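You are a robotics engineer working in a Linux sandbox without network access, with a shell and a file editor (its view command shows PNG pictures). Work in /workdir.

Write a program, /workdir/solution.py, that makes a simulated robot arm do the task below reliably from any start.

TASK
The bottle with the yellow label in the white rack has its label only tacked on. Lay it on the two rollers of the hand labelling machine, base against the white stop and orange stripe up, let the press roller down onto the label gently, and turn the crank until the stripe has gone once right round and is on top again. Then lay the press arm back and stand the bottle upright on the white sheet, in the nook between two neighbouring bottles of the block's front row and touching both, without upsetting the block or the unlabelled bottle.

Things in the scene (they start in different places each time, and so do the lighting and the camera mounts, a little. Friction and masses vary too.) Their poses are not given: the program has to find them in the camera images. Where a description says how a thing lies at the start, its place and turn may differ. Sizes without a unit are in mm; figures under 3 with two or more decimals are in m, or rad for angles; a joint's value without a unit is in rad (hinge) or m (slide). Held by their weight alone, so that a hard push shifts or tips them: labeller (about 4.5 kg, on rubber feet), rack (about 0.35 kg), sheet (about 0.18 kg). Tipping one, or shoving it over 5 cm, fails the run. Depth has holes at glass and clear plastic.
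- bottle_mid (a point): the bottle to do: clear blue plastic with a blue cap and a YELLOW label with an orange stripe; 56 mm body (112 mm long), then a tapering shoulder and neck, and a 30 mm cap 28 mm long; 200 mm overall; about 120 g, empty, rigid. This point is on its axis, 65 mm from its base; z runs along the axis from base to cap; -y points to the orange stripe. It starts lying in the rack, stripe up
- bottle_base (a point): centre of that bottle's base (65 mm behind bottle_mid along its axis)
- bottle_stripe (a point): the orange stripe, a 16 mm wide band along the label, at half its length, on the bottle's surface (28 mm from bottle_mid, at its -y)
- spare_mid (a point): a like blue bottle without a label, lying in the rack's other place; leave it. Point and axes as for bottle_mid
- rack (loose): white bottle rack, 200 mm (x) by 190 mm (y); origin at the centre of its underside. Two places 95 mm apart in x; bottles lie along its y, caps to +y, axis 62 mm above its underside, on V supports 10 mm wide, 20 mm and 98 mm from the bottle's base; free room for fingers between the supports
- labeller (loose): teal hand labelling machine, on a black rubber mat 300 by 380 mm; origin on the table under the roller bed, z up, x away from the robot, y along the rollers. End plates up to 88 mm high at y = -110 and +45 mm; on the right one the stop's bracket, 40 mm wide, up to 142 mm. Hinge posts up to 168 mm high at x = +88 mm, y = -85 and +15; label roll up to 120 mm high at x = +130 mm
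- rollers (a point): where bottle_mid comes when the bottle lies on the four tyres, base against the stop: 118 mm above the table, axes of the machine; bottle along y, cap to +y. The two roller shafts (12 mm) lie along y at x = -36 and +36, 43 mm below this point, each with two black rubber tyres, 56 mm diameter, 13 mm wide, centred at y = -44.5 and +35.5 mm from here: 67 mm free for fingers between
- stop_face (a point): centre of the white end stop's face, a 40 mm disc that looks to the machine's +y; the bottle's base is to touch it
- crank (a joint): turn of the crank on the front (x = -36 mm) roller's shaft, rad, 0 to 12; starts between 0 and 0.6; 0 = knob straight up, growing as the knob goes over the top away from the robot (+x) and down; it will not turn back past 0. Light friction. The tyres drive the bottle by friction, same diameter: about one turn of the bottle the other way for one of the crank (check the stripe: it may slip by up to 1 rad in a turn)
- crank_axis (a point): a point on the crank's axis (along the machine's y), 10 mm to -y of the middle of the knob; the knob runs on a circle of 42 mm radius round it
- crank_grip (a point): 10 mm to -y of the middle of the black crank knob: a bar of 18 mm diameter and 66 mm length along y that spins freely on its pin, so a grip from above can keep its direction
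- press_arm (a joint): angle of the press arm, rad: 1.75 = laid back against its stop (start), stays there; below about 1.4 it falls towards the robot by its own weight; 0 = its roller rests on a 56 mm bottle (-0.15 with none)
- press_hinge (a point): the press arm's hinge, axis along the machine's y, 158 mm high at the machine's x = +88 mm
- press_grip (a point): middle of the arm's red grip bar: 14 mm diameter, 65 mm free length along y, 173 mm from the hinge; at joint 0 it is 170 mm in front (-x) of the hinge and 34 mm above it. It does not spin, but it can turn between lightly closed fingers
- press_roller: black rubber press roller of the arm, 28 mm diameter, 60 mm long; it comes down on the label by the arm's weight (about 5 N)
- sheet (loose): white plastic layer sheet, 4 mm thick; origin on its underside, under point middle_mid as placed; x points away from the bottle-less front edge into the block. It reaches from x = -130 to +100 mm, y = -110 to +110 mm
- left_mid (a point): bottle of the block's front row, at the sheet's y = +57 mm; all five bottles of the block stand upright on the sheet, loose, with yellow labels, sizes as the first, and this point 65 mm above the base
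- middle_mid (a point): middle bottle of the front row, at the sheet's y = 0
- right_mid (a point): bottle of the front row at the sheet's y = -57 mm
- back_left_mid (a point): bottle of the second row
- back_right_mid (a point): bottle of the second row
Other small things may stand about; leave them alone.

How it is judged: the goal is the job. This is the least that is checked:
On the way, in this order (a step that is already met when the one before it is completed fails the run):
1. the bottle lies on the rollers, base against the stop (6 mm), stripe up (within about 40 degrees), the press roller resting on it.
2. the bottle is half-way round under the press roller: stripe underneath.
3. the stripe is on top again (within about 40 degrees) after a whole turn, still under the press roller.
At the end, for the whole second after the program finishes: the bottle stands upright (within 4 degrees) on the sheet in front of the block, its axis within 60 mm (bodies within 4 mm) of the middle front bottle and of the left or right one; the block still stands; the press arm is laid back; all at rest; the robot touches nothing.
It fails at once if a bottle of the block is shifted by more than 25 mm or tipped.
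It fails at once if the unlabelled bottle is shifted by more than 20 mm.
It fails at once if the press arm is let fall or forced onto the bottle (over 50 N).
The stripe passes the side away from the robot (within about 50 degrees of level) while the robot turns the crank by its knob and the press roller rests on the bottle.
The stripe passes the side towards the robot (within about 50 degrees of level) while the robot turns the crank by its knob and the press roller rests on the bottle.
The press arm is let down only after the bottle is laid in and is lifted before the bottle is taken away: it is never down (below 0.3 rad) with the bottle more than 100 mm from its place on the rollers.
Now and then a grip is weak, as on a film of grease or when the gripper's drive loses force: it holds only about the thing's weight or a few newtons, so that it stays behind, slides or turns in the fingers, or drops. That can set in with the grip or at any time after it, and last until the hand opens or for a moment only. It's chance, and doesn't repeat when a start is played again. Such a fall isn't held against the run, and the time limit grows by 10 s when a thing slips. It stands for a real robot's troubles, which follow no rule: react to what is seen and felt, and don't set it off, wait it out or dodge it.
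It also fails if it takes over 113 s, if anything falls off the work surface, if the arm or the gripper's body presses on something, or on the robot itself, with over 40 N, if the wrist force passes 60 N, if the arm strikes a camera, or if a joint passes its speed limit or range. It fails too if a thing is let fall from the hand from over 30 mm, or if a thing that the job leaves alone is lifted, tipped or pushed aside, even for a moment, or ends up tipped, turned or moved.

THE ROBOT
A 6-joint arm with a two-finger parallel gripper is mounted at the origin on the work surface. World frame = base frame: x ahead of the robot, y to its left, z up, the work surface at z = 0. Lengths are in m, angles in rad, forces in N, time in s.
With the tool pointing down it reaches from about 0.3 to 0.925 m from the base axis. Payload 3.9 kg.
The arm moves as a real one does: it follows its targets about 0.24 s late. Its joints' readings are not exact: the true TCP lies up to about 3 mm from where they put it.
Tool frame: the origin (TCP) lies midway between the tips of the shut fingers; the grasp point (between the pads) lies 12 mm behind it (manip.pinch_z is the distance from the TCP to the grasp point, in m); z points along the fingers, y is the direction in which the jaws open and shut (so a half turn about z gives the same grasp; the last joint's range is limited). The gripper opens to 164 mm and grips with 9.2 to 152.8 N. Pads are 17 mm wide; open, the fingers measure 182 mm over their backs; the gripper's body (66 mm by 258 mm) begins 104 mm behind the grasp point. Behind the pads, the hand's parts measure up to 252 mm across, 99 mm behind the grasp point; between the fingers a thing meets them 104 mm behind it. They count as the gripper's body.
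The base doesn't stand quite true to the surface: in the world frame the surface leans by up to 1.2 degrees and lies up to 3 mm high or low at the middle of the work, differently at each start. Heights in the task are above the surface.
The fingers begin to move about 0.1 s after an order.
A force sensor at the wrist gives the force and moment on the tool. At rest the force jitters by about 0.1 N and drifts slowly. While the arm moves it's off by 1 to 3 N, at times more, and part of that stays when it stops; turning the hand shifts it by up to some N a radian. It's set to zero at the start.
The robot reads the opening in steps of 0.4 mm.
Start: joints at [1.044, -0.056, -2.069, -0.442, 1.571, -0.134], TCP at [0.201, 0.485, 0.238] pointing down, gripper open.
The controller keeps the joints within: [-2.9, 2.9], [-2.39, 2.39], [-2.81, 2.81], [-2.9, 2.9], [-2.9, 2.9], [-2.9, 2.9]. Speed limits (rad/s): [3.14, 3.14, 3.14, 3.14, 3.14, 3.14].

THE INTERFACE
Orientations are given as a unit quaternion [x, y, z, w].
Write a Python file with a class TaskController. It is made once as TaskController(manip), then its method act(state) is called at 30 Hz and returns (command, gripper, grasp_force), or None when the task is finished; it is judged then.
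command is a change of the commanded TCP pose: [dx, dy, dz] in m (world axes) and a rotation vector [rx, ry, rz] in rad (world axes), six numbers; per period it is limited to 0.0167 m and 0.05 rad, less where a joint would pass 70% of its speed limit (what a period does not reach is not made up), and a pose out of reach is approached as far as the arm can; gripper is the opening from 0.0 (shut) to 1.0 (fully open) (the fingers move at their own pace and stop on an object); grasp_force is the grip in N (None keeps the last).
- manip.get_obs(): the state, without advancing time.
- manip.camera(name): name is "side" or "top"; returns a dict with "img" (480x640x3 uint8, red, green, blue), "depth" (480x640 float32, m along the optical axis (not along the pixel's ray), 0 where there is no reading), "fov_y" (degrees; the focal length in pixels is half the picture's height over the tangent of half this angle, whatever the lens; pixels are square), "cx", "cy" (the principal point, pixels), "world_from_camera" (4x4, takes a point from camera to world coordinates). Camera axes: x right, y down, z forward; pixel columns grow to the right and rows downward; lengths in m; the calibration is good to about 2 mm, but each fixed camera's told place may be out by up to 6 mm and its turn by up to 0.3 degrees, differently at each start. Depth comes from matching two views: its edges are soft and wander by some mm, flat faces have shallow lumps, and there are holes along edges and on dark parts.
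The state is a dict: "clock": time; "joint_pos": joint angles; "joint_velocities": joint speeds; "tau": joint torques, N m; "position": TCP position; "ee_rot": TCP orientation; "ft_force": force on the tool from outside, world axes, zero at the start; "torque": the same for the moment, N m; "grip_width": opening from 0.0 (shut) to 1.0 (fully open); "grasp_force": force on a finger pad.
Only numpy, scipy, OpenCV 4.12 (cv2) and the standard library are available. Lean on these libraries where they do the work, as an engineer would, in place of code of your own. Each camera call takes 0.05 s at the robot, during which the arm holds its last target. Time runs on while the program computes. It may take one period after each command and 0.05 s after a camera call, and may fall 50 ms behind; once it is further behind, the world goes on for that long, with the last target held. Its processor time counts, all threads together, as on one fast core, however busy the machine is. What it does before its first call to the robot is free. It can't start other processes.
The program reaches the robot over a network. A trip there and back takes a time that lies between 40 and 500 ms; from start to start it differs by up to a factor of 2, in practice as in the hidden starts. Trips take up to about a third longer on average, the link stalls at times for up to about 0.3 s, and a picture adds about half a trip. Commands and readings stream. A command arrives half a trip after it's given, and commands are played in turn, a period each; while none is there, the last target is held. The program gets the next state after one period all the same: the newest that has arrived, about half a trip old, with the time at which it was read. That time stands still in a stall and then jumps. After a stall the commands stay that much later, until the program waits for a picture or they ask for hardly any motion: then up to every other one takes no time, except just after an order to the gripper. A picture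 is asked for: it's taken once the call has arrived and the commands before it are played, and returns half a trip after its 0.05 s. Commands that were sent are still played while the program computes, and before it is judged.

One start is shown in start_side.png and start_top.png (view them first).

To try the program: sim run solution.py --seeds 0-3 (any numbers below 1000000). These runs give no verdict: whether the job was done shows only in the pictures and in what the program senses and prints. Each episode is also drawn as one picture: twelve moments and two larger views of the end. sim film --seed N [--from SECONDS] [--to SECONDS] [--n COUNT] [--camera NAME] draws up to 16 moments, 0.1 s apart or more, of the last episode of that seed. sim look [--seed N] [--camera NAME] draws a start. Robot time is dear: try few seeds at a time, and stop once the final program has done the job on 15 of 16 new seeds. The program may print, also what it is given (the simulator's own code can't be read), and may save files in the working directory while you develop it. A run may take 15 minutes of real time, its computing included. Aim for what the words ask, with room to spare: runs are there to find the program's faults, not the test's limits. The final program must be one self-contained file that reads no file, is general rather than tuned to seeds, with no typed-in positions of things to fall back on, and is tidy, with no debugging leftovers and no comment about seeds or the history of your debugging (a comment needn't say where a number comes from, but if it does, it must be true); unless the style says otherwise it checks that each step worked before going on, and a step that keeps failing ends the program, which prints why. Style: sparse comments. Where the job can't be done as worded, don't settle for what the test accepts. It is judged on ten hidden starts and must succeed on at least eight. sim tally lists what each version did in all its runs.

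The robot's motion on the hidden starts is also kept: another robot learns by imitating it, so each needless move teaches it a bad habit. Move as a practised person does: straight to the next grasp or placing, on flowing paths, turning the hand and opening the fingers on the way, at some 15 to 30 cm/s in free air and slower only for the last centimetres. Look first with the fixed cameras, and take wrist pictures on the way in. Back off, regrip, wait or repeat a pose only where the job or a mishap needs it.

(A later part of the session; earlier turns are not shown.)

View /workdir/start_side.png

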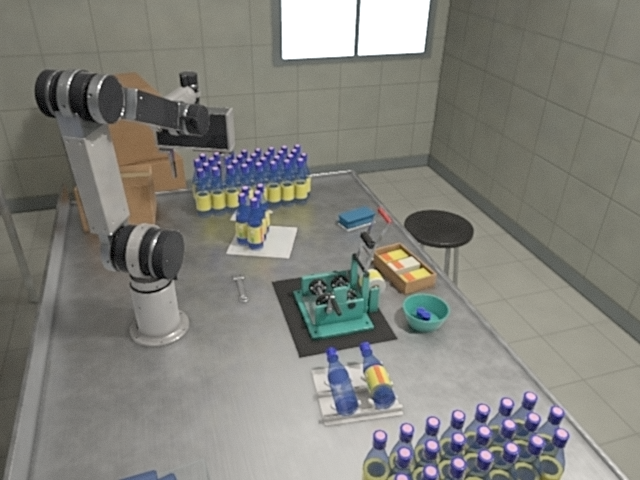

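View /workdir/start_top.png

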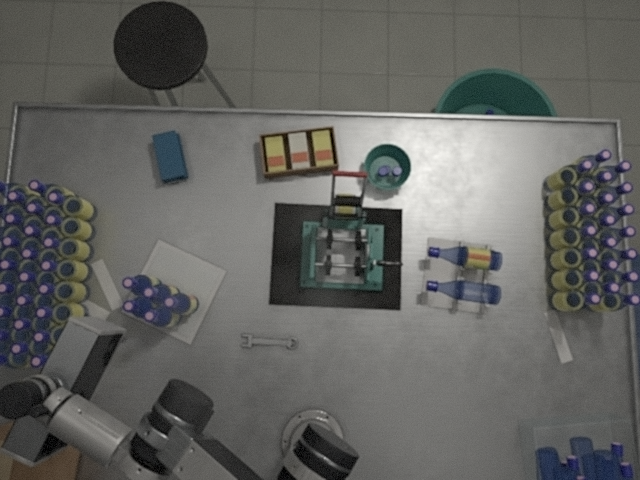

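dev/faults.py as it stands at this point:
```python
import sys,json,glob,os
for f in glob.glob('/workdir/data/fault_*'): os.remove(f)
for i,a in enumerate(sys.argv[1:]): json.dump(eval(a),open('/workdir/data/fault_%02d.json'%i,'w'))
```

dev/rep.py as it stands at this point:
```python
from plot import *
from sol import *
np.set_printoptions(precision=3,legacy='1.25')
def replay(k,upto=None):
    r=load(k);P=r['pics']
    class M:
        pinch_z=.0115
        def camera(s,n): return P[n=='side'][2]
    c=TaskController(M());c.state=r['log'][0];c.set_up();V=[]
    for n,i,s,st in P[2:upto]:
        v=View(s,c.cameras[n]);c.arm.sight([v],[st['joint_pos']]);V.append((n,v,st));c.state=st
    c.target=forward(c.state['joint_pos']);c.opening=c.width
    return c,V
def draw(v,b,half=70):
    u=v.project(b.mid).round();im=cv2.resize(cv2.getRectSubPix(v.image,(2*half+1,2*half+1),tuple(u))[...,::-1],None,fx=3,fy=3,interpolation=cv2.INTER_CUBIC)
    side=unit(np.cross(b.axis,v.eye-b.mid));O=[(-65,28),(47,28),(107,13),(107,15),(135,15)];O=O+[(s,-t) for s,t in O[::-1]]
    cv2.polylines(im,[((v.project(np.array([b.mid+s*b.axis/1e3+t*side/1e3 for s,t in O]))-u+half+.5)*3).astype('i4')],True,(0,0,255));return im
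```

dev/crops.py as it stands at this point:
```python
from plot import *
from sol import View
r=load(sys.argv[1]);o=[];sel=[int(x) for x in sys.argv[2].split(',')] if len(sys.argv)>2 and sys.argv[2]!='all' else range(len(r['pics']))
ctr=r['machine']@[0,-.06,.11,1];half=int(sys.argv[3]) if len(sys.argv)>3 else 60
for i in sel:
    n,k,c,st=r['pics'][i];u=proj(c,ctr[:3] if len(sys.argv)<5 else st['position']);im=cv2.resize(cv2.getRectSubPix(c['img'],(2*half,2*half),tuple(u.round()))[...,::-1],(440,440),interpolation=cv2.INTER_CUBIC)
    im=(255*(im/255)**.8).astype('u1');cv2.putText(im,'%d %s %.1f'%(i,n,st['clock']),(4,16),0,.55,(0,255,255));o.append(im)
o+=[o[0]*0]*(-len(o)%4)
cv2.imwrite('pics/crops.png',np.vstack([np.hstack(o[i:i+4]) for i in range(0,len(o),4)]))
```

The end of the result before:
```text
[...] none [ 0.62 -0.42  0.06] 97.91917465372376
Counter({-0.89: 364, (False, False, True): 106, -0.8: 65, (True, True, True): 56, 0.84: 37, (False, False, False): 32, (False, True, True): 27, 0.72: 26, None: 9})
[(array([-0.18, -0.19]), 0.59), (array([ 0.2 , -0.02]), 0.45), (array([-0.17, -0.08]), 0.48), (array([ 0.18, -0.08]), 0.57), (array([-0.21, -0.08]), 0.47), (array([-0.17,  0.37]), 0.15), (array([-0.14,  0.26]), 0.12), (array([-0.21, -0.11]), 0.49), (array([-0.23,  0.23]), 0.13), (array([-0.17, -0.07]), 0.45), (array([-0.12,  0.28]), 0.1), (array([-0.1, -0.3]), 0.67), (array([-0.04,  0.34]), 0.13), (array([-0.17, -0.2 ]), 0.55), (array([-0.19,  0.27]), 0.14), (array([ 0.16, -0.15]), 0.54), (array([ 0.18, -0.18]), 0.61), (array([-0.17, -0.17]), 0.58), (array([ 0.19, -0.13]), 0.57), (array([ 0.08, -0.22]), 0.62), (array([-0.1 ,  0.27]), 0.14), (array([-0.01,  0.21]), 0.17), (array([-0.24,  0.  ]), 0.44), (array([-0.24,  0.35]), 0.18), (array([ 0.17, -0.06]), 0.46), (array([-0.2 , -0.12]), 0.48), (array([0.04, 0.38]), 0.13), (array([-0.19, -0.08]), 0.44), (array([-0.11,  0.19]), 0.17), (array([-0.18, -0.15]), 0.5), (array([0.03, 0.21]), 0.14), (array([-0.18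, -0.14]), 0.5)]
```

```bash
cd /workdir; cat data/fault_*; echo; python3 dev/faults.py; sim run dev/run.py --seeds 0,10 2>&1 | tail -70
```

```text
[["short", 0.75], ["turn", 2, 0.4, 0]][["turn", 1, -0.45, 0]][["short", 0.5], ["turn", 2, -0.5, 0]][["load/travel", 1.2, 8, 0.004]]
seed 0: ran (53.13 s, 1.18 s of it while the program computed)
  peaks (forces smoothed over 0.04 s; joint_speed as a share of its limit): {'wrist_N': 24.39, 'joint_speed': 0.29}
  printed:
    pick: seen [-0.275  0.434 -0.   ] like 0.99040407 hand [-2.031 -0.967  1.721]
    laid [-0.511  0.614 -0.   ] [-0.013  1.    -0.   ] like [0.96] hand [-2.55  -0.137  1.828]
    stripe 0.10471975511965978
    touch True [-0.     0.    -0.001]
    press 0.010000000000000175
    stripe 0.0 crank 6.547905062299246 axial [-0.282  0.465 -0.   ]
    push -4.75477646770267
    press 1.7500000000000018
    gaps [354.723 398.159]
    pick: seen [-1.31  0.04 -0.  ] like 0.6242062 hand [-0.486 -0.312  0.768]
    cap off [[-1.5  0.   0. ]] hand [0.074 0.026 0.071]
    touch True [-0.192  0.187 -0.929]
    moved [0.135 0.243 0.056]
    gaps [-0.032  0.668]
    done
    log 1416331
seed 10: ran (16.58 s, 1.38 s of it while the program computed)
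  peaks (forces smoothed over 0.04 s; joint_speed as a share of its limit): {'wrist_N': 26.41, 'joint_speed': 0.69}
  printed:
    pick: seen [ 0.12  -0.815 -0.   ] like 0.35252124 hand [-1.619  1.849  0.623]
    load: something is in the way
    stopped: the bottle cannot be put down the way it is held
    log 1420301
seed 0 drawn, picture: /workdir/pics/film_30_0.png
seed 10 drawn, picture: /workdir/pics/film_30_10.png
2 run
```

```bash
cd /workdir; OPENBLAS_NUM_THREADS=1 python3 dev/plot.py 1420301 7 17; sim film --seed 10 --from 9 --to 16 --n 12 | tail -1; cd /workdir; cat > dev/t20.py <<'E'
from rep import *
r=load(sys.argv[1]);M=inv(r['machine'])
for l in r['log'][::2]:
    if float(sys.argv[2])<l['clock']<float(sys.argv[3]): print('%.2f'%l['clock'],((M@l['hand'])[:3,3]*1e3).round(1),(M[:3,:3]@l['ft_force']).round(1),np.round(l['joint_pos'],2),np.round(l['joint_velocities'],1),'w %.1f'%(l['grip_width']*164),l['step'])
E
OPENBLAS_NUM_THREADS=1 python3 dev/t20.py 1420301 9.5 15
```

```text
picture: /workdir/pics/part_5_10.png
9.57 [  26.  -405.3   68.8] [-0.  -0.4 -2.1] [-0.56  1.09 -2.24 -2.47  1.12  0.45] [ 0.  -0.2 -0.1  0.1 -0.   0. ] w 55.7 load/travel/move
9.64 [  25.5 -404.3   75.6] [ 0.2  0.4 -1.9] [-0.56  1.07 -2.25 -2.46  1.12  0.45] [ 0.  -0.3 -0.2  0.1 -0.   0. ] w 55.7 load/travel/move
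9.70 [  25.  -403.4   82.1] [ 0.  -0.3 -1.5] [-0.56  1.05 -2.26 -2.45  1.12  0.45] [ 0.  -0.4 -0.2  0.2 -0.   0. ] w 55.7 load/travel/move
9.77 [  24.5 -402.2   90.5] [ 0.1 -0.8 -1.1] [-0.56  1.02 -2.27 -2.44  1.12  0.45] [ 0.  -0.4 -0.2  0.2 -0.   0. ] w 55.7 load/travel/move
9.83 [  23.8 -400.8   99.3] [-0.1 -0.3  0.2] [-0.55  1.   -2.28 -2.42  1.12  0.46] [ 0.  -0.4 -0.2  0.2 -0.   0. ] w 55.7 load/travel/move
9.89 [  22.8 -399.3  106.7] [ 0.9 -0.1 -1. ] [-0.55  0.97 -2.29 -2.41  1.12  0.46] [ 0.  -0.4 -0.2  0.2 -0.   0. ] w 55.7 load/travel/move
9.97 [  20.7 -396.9  115.2] [ 0.5 -0.5 -0.6] [-0.55  0.95 -2.31 -2.4   1.12  0.46] [ 0.  -0.3 -0.2  0.1 -0.   0.1] w 55.7 load/travel/move
10.03 [  18.2 -394.2  120.9] [ 0.5  0.  -1.6] [-0.55  0.93 -2.32 -2.39  1.11  0.46] [ 0.  -0.3 -0.3  0.1 -0.   0.1] w 55.7 load/travel/move
10.10 [  13.8 -389.8  126.8] [-0.  -1.1 -0.3] [-0.54  0.91 -2.35 -2.39  1.11  0.47] [ 0.1 -0.3 -0.3  0.  -0.   0.1] w 55.7 load/travel/move
10.17 [   9.2 -385.2  130.6] [ 0.1 -1.   0.3] [-0.54  0.89 -2.37 -2.39  1.11  0.48] [ 0.1 -0.2 -0.3  0.  -0.1  0.1] w 55.7 load/travel/move
10.23 [   4.6 -379.7  133.5] [-0.3 -1.6 -0.1] [-0.53  0.88 -2.39 -2.39  1.1   0.49] [ 0.1 -0.2 -0.3  0.  -0.1  0.2] w 55.7 load/travel/move
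10.31 [  -0.6 -371.9  136.4] [ 0.  -1.7 -1.2] [-0.52  0.86 -2.41 -2.38  1.09  0.51] [ 0.2 -0.2 -0.3  0.1 -0.2  0.3] w 55.7 load/travel/move
10.37 [  -4.5 -364.3  138.6] [ 2.  -1.8 -1.4] [-0.5   0.85 -2.43 -2.38  1.08  0.53] [ 0.3 -0.3 -0.3  0.1 -0.3  0.4] w 55.7 load/travel/move
10.43 [  -9.1 -353.9  141.4] [ 1.3 -2.7 -1.4] [-0.48  0.83 -2.45 -2.36  1.06  0.56] [ 0.4 -0.3 -0.4  0.3 -0.3  0.5] w 55.7 load/travel/move
10.47 [ -12.1 -346.4  143.3] [ 1.1 -2.5 -1.4] [-0.47  0.81 -2.47 -2.35  1.04  0.59] [ 0.4 -0.4 -0.4  0.4 -0.4  0.6] w 55.7 load/travel/move
10.57 [ -18.5 -327.6  148. ] [ 1.3 -1.7 -2.1] [-0.42  0.77 -2.5  -2.31  1.01  0.65] [ 0.5 -0.5 -0.4  0.6 -0.4  0.8] w 55.7 load/travel/move
10.61 [ -21.4 -318.2  150.2] [ 0.8 -1.6 -2.1] [-0.4   0.75 -2.52 -2.28  0.99  0.69] [ 0.6 -0.6 -0.4  0.7 -0.5  0.9] w 55.7 load/travel/move
10.70 [ -27.6 -296.6  155.5] [-0.8 -0.4 -1.5] [-0.35  0.69 -2.55 -2.2   0.94  0.77] [ 0.6 -0.7 -0.3  1.  -0.5  1. ] w 55.7 load/travel/move
10.76 [ -31.5 -282.4  159. ] [-1.  -2.2  0.3] [-0.31  0.64 -2.56 -2.13  0.92  0.83] [ 0.6 -0.8 -0.3  1.2 -0.4  1.1] w 55.7 load/travel/move
10.83 [ -36.4 -263.8  163.4] [-1.3 -0.9 -2.2] [-0.26  0.57 -2.58 -2.03  0.89  0.92] [ 0.6 -0.9 -0.2  1.5 -0.4  1.1] w 55.7 load/travel/move
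10.89 [ -40.1 -249.2  166.8] [-0.6  0.3 -1.6] [-0.23  0.52 -2.59 -1.93  0.86  0.98] [ 0.6 -1.  -0.1  1.7 -0.4  1.2] w 55.7 load/travel/move
10.93 [ -42.7 -238.8  169.2] [ 0.4  0.7 -2.1] [-0.2   0.47 -2.59 -1.86  0.85  1.03] [ 0.6 -1.1 -0.   1.8 -0.4  1.2] w 55.7 load/travel/move
11.04 [ -49.9 -212.9  174.5] [-0.8 -0.5 -2.9] [-0.14  0.36 -2.59 -1.65  0.81  1.16] [ 0.6 -1.   0.1  2.  -0.3  1.2] w 55.7 load/travel/move
11.10 [ -53.3 -199.5  177.2] [-0.3  0.4  0.3] [-0.1   0.3  -2.58 -1.54  0.8   1.23] [ 0.6 -1.   0.2  2.  -0.2  1.2] w 55.7 load/travel/move
11.17 [ -56.7 -184.3  180.3] [ 0.6 -0.7 -0.2] [-0.07  0.24 -2.56 -1.4   0.79  1.31] [ 0.6 -0.9  0.3  2.1 -0.2  1.2] w 55.7 load/travel/move
11.22 [ -59.4 -170.8  182.9] [ 0.2  0.1 -1.1] [-0.03  0.19 -2.54 -1.27  0.78  1.39] [ 0.6 -0.8  0.4  2.1 -0.1  1.2] w 55.7 load/travel/move
11.30 [ -62.6 -153.1  186.4] [ 0.9 -1.1 -1.6] [ 0.01  0.13 -2.5  -1.11  0.77  1.48] [ 0.6 -0.7  0.5  2.2 -0.1  1.3] w 55.7 load/travel/move
11.38 [ -65.3 -134.8  190. ] [-0.2 -0.4 -0.4] [ 0.05  0.08 -2.46 -0.95  0.77  1.57] [ 0.5 -0.5  0.7  2.1  0.   1.3] w 55.7 load/travel/move
11.42 [ -66.5 -124.6  192.3] [-1.1  0.1 -0.5] [ 0.07  0.06 -2.43 -0.86  0.77  1.63] [ 0.5 -0.4  0.7  2.   0.   1.2] w 55.7 load/travel/move
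11.48 [ -67.9 -108.3  195.9] [ 0.4 -0.6 -1.3] [ 0.11  0.04 -2.38 -0.73  0.77  1.71] [ 0.5 -0.3  0.8  1.9  0.1  1.2] w 55.7 load/travel/move
11.57 [-68.8 -88.8 200.3] [ 0.8  0.8 -0.2] [ 0.15  0.03 -2.32 -0.59  0.78  1.8 ] [ 0.4 -0.1  0.8  1.6  0.1  1. ] w 55.7 load/travel/move
11.63 [-68.5 -74.9 203.6] [-0.4  1.3 -0.1] [ 0.17  0.03 -2.27 -0.5   0.79  1.86] [0.4 0.  0.7 1.3 0.1 0.9] w 55.7 load/travel/move
11.69 [-67.1 -64.3 206.4] [-0.8  0.4 -0.6] [ 0.19  0.03 -2.23 -0.43  0.8   1.91] [0.3 0.1 0.7 1.  0.1 0.7] w 55.7 load/travel/move
11.78 [-63.7 -52.  209.2] [ 0.1  1.8 -0.2] [ 0.21  0.05 -2.18 -0.36  0.8   1.96] [0.2 0.2 0.5 0.7 0.1 0.5] w 55.7 load/travel/move
11.82 [-61.2 -47.2 210.1] [ 0.1  1.3 -1. ] [ 0.22  0.06 -2.16 -0.33  0.81  1.98] [0.2 0.2 0.5 0.5 0.1 0.4] w 55.7 load/travel/move
11.87 [-57.5 -42.3 210.7] [-0.2  0.3 -0.1] [ 0.23  0.07 -2.13 -0.31  0.81  1.99] [0.1 0.3 0.4 0.4 0.  0.3] w 55.7 load/travel/move
11.97 [-46.3 -34.6 210.3] [ 0.3 -0.3 -0.4] [ 0.23  0.1  -2.09 -0.28  0.81  2.02] [0.  0.4 0.4 0.1 0.  0.1] w 55.7 load/travel/move
12.03 [-39.9 -31.8 209.2] [ 0.9 -0.3 -0.3] [ 0.23  0.12 -2.07 -0.28  0.81  2.02] [0.  0.4 0.4 0.  0.  0.1] w 55.7 load/travel/move
12.09 [-31.  -28.7 206.4] [ 0.4 -0.2 -0. ] [ 0.23  0.15 -2.05 -0.28  0.81  2.03] [-0.   0.4  0.3 -0.  -0.   0. ] w 55.7 load/travel/move
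12.18 [-20.6 -25.5 201.4] [1.9 0.  0.2] [ 0.23  0.18 -2.02 -0.29  0.81  2.03] [-0.   0.4  0.2 -0.1 -0.   0. ] w 55.7 load/travel/move
12.22 [-15.2 -23.9 197.8] [ 2.1 -1.1  0.3] [ 0.23  0.2  -2.01 -0.29  0.81  2.03] [-0.   0.3  0.2 -0.2 -0.   0. ] w 55.7 load/travel/move
12.28 [-10.1 -22.5 192.7] [ 1.9 -0.9 -0.7] [ 0.23  0.22 -2.01 -0.31  0.8   2.03] [-0.   0.3  0.1 -0.2 -0.   0. ] w 55.7 load/travel/move
12.37 [ -4.9 -21.2 184.1] [ 0.9  0.4 -1. ] [ 0.23  0.24 -2.01 -0.33  0.8   2.03] [-0.   0.3 -0.  -0.3 -0.   0. ] w 55.7 load/travel/move
12.42 [ -2.3 -20.6 178.5] [ 1.3 -0.3  0.5] [ 0.23  0.26 -2.01 -0.35  0.8   2.03] [-0.   0.3 -0.1 -0.4 -0.   0. ] w 55.7 load/travel/move
12.50 [ -0.1 -20.1 167.7] [ 0.1 -0.7 -0.3] [ 0.23  0.28 -2.02 -0.38  0.8   2.03] [-0.   0.3 -0.1 -0.4  0.   0. ] w 55.7 load/travel/move
12.56 [  0.7 -20.  160. ] [-0.8  0.4  1.2] [ 0.23  0.3  -2.02 -0.4   0.8   2.03] [-0.   0.3 -0.1 -0.4 -0.   0. ] w 55.7 load/travel/move
12.61 [  1.3 -19.7 153.6] [-1.6  8.1  2.1] [ 0.23  0.31 -2.03 -0.42  0.8   2.03] [ 0.   0.2 -0.1 -0.4  0.   0. ] w 55.7 load/travel/move
12.71 [  1.5 -19.7 142.2] [-0.   4.6  0.8] [ 0.23  0.33 -2.04 -0.45  0.8   2.03] [-0.   0.2 -0.1 -0.3  0.   0. ] w 55.7 load/travel/move
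12.75 [  1.4 -19.9 138.1] [0.5 3.5 0.7] [ 0.23  0.34 -2.05 -0.47  0.8   2.03] [-0.   0.2 -0.1 -0.3 -0.   0. ] w 55.7 load/travel/move
12.83 [  1.8 -20.8 131.8] [-13.4  10.1  20.5] [ 0.23  0.35 -2.06 -0.49  0.8   2.03] [-0.   0.1 -0.1 -0.2 -0.  -0. ] w 55.7 load/travel/move/ease
12.91 [  2.3 -21.9 128.1] [-12.1   8.2  21.6] [ 0.23  0.36 -2.06 -0.5   0.8   2.03] [-0.   0.1 -0.1 -0.2 -0.  -0. ] w 55.7 refind_bottle/wait
12.96 [  2.3 -22.6 125.9] [-12.9   9.   20.8] [ 0.23  0.36 -2.07 -0.51  0.8   2.03] [-0.   0.1 -0.1 -0.2  0.  -0. ] w 55.7 refind_bottle/wait
12.96 [  2.3 -22.6 125.9] [-12.9   9.   20.8] [ 0.23  0.36 -2.07 -0.51  0.8   2.03] [-0.   0.1 -0.1 -0.2  0.  -0. ] w 55.7 refind_bottle/wait
13.09 [  2.1 -24.3 121.6] [-14.   12.3  18.7] [ 0.23  0.37 -2.07 -0.53  0.8   2.02] [-0.   0.  -0.  -0.1 -0.  -0. ] w 55.7 refind_bottle/wait
13.16 [  2.1 -24.6 121.3] [-3.7 14.   4.7] [ 0.23  0.37 -2.08 -0.54  0.8   2.02] [-0.  -0.  -0.  -0.   0.  -0.1] w 55.3 refind_bottle/move
13.24 [  1.9 -24.7 122.8] [-1.8 14.5 -2. ] [ 0.22  0.36 -2.08 -0.54  0.8   2.01] [-0.  -0.1 -0.   0.   0.  -0.1] w 55.3 refind_bottle/move
13.29 [  1.9 -24.7 123.9] [-3.9 15.5 -2.1] [ 0.22  0.36 -2.08 -0.54  0.8   2.01] [-0.  -0.1 -0.  -0.   0.  -0. ] w 55.3 refind_bottle/move
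13.36 [  2.1 -24.6 125.2] [-4.2 16.  -2. ] [ 0.22  0.36 -2.08 -0.54  0.8   2.01] [-0. -0. -0.  0.  0. -0.] w 55.3 refind_bottle/move
13.44 [  2.2 -24.7 126.2] [-4.6 16.  -1.9] [ 0.22  0.36 -2.08 -0.54  0.8   2.  ] [-0. -0. -0.  0. -0. -0.] w 55.7 refind_bottle/move
13.49 [  2.2 -24.7 126.5] [-3.8 15.1 -1.7] [ 0.22  0.36 -2.08 -0.54  0.8   2.  ] [-0. -0. -0.  0.  0. -0.] w 55.7 refind_bottle/move
13.57 [  2.2 -24.8 127. ] [-3.8 16.2 -1.7] [ 0.22  0.35 -2.08 -0.54  0.8   2.  ] [ 0. -0.  0.  0. -0. -0.] w 55.7 refind_bottle/move
13.62 [  2.1 -24.7 127.2] [-3.7 17.  -1.8] [ 0.22  0.35 -2.08 -0.53  0.8   2.  ] [-0. -0.  0.  0. -0. -0.] w 55.7 refind_bottle/move
13.71 [  1.8 -24.9 128.1] [-2.5 16.7 -2. ] [ 0.22  0.35 -2.08 -0.53  0.8   2.  ] [ 0.  -0.   0.   0.1  0.  -0. ] w 55.3 refind_bottle/move
13.74 [  1.6 -25.  128.7] [-1.8 15.8 -2.3] [ 0.22  0.35 -2.08 -0.53  0.8   2.  ] [-0.  -0.1  0.   0.1 -0.  -0. ] w 55.3 refind_bottle/move
13.82 [  1.5 -25.2 131.3] [-2.1 13.6 -2.3] [ 0.22  0.34 -2.07 -0.52  0.8   2.  ] [-0.  -0.1  0.   0.1 -0.  -0. ] w 55.3 refind_bottle/move
13.90 [  1.6 -25.5 134.5] [-1.6 12.1 -1.6] [ 0.22  0.34 -2.07 -0.51  0.8   2.  ] [-0.  -0.1  0.   0.1 -0.  -0. ] w 55.3 refind_bottle/move
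13.97 [  1.7 -25.9 137.6] [-2.3  9.  -1.1] [ 0.22  0.33 -2.07 -0.5   0.8   2.  ] [-0.  -0.1  0.   0.1 -0.  -0. ] w 55.3 refind_bottle/look/wait
14.03 [  1.9 -26.3 140.3] [-1.9  7.4 -1.8] [ 0.22  0.33 -2.07 -0.5   0.8   2.  ] [-0.  -0.1  0.   0.1 -0.  -0. ] w 55.3 refind_bottle/look/wait
14.09 [  2.  -26.7 142.9] [-1.5  5.6 -0.7] [ 0.22  0.32 -2.06 -0.49  0.8   2.  ] [-0.  -0.1  0.   0.1 -0.  -0. ] w 55.3 refind_bottle/look/wait
14.18 [  2.  -27.  145.2] [-1.   3.7 -1. ] [ 0.22  0.32 -2.06 -0.48  0.8   2.  ] [-0.  -0.   0.   0.1 -0.  -0. ] w 55.3 refind_bottle/look/wait
14.22 [  2.1 -27.2 146. ] [-1.1  3.8 -1.4] [ 0.22  0.32 -2.06 -0.48  0.8   2.  ] [-0. -0.  0.  0. -0. -0.] w 55.3 refind_bottle/look/wait
```

```bash
cd /workdir; OPENBLAS_NUM_THREADS=1 python3 dev/t20.py 1420301 7.2 9.6; cat > dev/t21.py <<'E'
from rep import *
c,V=replay('1420301',2)
here,grasp=c.choose_grasp(c.bottle,c.rollers,FROM_BASE+FROM_CAP);print(grasp, apply(inv(c.machine),c.bottle.mid),c.bottle.axis@c.machine[:3,:3])
for l,a in FROM_BASE+FROM_CAP:
  for j in (Y,-Y):
    g=hand_frame(a*Z,-np.sin(l)*Z-np.cos(l)*X,j);print(l,c.room(*approach(here,g)),c.finger_room(here@g),c.room(c.rollers@g),c.finger_room(c.rollers@g))
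E
OPENBLAS_NUM_THREADS=1 python3 dev/t21.py;  OPENBLAS_NUM_THREADS=1 python3 dev/crops.py 1420301 all 90
```

View /workdir/pics/crops.png

```text
7.29 [  22.  -397.3   79.1] [ 0.5 -1.2 -0.6] [-0.55  1.06 -2.27 -2.47  1.11  0.46] [-0.1  0.2  0.2 -0.1  0.  -0. ] w 83.9 load/fetch/pick/pick/look/wait
7.34 [  23.1 -399.1   75.4] [ 0.4 -0.3 -0.1] [-0.55  1.07 -2.26 -2.48  1.11  0.46] [-0.1  0.2  0.2 -0.1  0.  -0. ] w 83.9 load/fetch/pick/pick/look/wait
7.42 [  24.4 -401.5   70.7] [ 0.6 -0.2 -0.4] [-0.55  1.09 -2.25 -2.48  1.11  0.46] [-0.   0.2  0.1 -0.   0.  -0. ] w 83.9 load/fetch/pick/pick/look/wait
7.80 [  24.6 -404.5   62.5] [ 0.7 -0.  -0.1] [-0.56  1.11 -2.23 -2.49  1.12  0.45] [-0.  0.  0. -0.  0. -0.] w 83.9 load/fetch/pick/pick/move
7.87 [  24.7 -404.6   62.4] [ 0.6 -0.3 -0.2] [-0.56  1.11 -2.23 -2.49  1.12  0.45] [-0.  0.  0. -0.  0. -0.] w 83.9 load/fetch/pick/pick/move
7.93 [  24.7 -404.6   62.2] [ 0.5 -0.2  0. ] [-0.56  1.11 -2.23 -2.49  1.12  0.45] [-0.  0.  0.  0. -0.  0.] w 83.9 load/fetch/pick/pick/move
7.99 [  24.7 -404.6   62.2] [ 0.5 -0.3  0.1] [-0.56  1.11 -2.23 -2.49  1.12  0.45] [-0.  0.  0. -0.  0. -0.] w 83.9 load/fetch/pick/pick/move
8.06 [  24.7 -404.6   62.1] [ 0.2 -0.2  0.1] [-0.56  1.11 -2.23 -2.49  1.12  0.45] [-0.  0. -0. -0.  0. -0.] w 83.9 load/fetch/pick/pick/move
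8.13 [  24.7 -404.7   62.1] [ 0.2 -0.1  0.1] [-0.56  1.11 -2.23 -2.49  1.12  0.45] [-0.  0.  0. -0.  0. -0.] w 83.9 load/fetch/pick/pick/move
8.21 [  24.9 -404.8   62.2] [0.1 0.  0. ] [-0.56  1.11 -2.23 -2.49  1.12  0.45] [-0.  0.  0. -0.  0. -0.] w 83.9 load/fetch/pick/pick/close/wait
8.28 [  25.1 -405.    62.2] [0.3 0.1 0.2] [-0.56  1.11 -2.23 -2.49  1.12  0.45] [-0.  0.  0.  0.  0. -0.] w 83.9 load/fetch/pick/pick/close/wait
8.32 [  25.4 -405.3   62.2] [ 0.4 -0.1  0.9] [-0.56  1.11 -2.23 -2.49  1.12  0.45] [-0.  0.  0.  0.  0. -0.] w 83.9 load/fetch/pick/pick/close/wait
8.38 [  25.8 -405.7   62.1] [0.6 0.1 0.2] [-0.56  1.11 -2.23 -2.48  1.12  0.45] [-0.  0.  0.  0.  0. -0.] w 83.9 load/fetch/pick/pick/close/wait
8.47 [  26.1 -406.    61.7] [0.5 0.  0.3] [-0.56  1.11 -2.23 -2.48  1.12  0.45] [-0.  0.  0.  0.  0. -0.] w 83.9 load/fetch/pick/pick/close/wait
8.53 [  26.2 -406.1   61.6] [ 0.3 -0.2  0.1] [-0.56  1.11 -2.23 -2.48  1.12  0.45] [-0. -0.  0.  0.  0. -0.] w 80.0 load/fetch/pick/pick/close/wait
8.60 [  26.3 -406.2   61.5] [ 0.3 -0.1  0.5] [-0.56  1.11 -2.22 -2.48  1.12  0.45] [-0.  0.  0.  0.  0. -0.] w 70.4 load/fetch/pick/pick/close/wait
8.67 [  26.4 -406.3   61.5] [ 0.3 -0.2  0.6] [-0.56  1.11 -2.22 -2.48  1.12  0.45] [-0. -0.  0.  0.  0. -0.] w 60.5 load/fetch/pick/pick/close/wait
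8.74 [  26.4 -406.4   61.5] [-0.6 -0.3  0.9] [-0.56  1.11 -2.22 -2.48  1.12  0.45] [ 0. -0.  0.  0.  0. -0.] w 55.7 load/fetch/pick/pick/close/wait
8.80 [  26.4 -406.4   61.5] [-0.6 -0.3  1. ] [-0.56  1.11 -2.22 -2.48  1.12  0.45] [ 0.  0. -0. -0. -0. -0.] w 55.7 load/travel/move
8.97 [  26.4 -406.5   61.5] [-0.7 -0.2  1.8] [-0.56  1.11 -2.22 -2.48  1.12  0.45] [ 0. -0. -0.  0. -0.  0.] w 55.7 load/travel/move
9.01 [  26.4 -406.4   61.5] [-0.6  0.1  2. ] [-0.56  1.11 -2.22 -2.48  1.12  0.45] [ 0. -0.  0.  0. -0. -0.] w 55.7 load/travel/move
9.10 [  26.4 -406.5   61.5] [-1.4  0.3  2.3] [-0.56  1.11 -2.22 -2.48  1.12  0.45] [ 0. -0.  0.  0.  0.  0.] w 55.7 load/travel/move
9.17 [  26.4 -406.5   61.5] [-1.4  0.7  2.4] [-0.56  1.11 -2.22 -2.48  1.12  0.45] [ 0. -0. -0. -0. -0. -0.] w 55.7 load/travel/move
9.24 [  26.4 -406.5   61.5] [-1.4  0.5  2.9] [-0.56  1.11 -2.22 -2.48  1.12  0.45] [-0.  0.  0. -0.  0. -0.] w 55.7 load/travel/move
9.30 [  26.4 -406.5   61.5] [-1.4  0.5  3.6] [-0.56  1.11 -2.22 -2.48  1.12  0.45] [-0. -0. -0.  0. -0. -0.] w 55.7 load/travel/move
9.36 [  26.4 -406.5   61.6] [-2.3 -0.   0.9] [-0.56  1.11 -2.22 -2.48  1.12  0.45] [ 0. -0.  0.  0. -0. -0.] w 55.7 load/travel/move
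9.43 [  26.6 -406.2   62.2] [ 0.5 -0.3 -1.8] [-0.56  1.11 -2.23 -2.48  1.12  0.45] [-0.  -0.1 -0.   0.   0.   0. ] w 55.7 load/travel/move
9.50 [  26.2 -406.    64.6] [ 0.3 -1.2 -2.1] [-0.56  1.1  -2.23 -2.47  1.12  0.45] [ 0.  -0.1 -0.1  0.1 -0.  -0. ] w 55.7 load/travel/move
9.57 [  26.  -405.3   68.8] [-0.  -0.4 -2.1] [-0.56  1.09 -2.24 -2.47  1.12  0.45] [ 0.  -0.2 -0.1  0.1 -0.   0. ] w 55.7 load/travel/move
[[ 0.745 -0.    -0.667  0.   ]
 [ 0.    -1.    -0.     0.   ]
 [-0.667 -0.    -0.745  0.015]
 [ 0.     0.     0.     1.   ]] [ 0.033 -0.419  0.062] [-0.47   0.883  0.   ]
-0.89 -0.05 0.014691781423252772 0.017890251284561315 0.005852939867131505
-0.89 -0.05 0.014691781423252772 0.017890251284561315 0.005852939867131505
-0.8 -0.014332616197394189 0.015000000000000019 0.015512151646820696 0.005516466453264172
-0.8 0.00871859673770299 0.015000000000000019 0.015512151646820696 0.005516466453264172
0.84 0.01872765254914286 0.009690342282505706 0.03230135284489137 0.005662685870793464
0.84 0.01872765254914286 0.009690342282505706 0.03230135284489137 0.005662685870793464
0.72 0.030306434463381056 0.010788356141980109 0.020644749631170245 0.005240971354295519
0.72 0.030306434463381056 0.010788356141980109 0.020644749631170245 0.005240971354295519
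```

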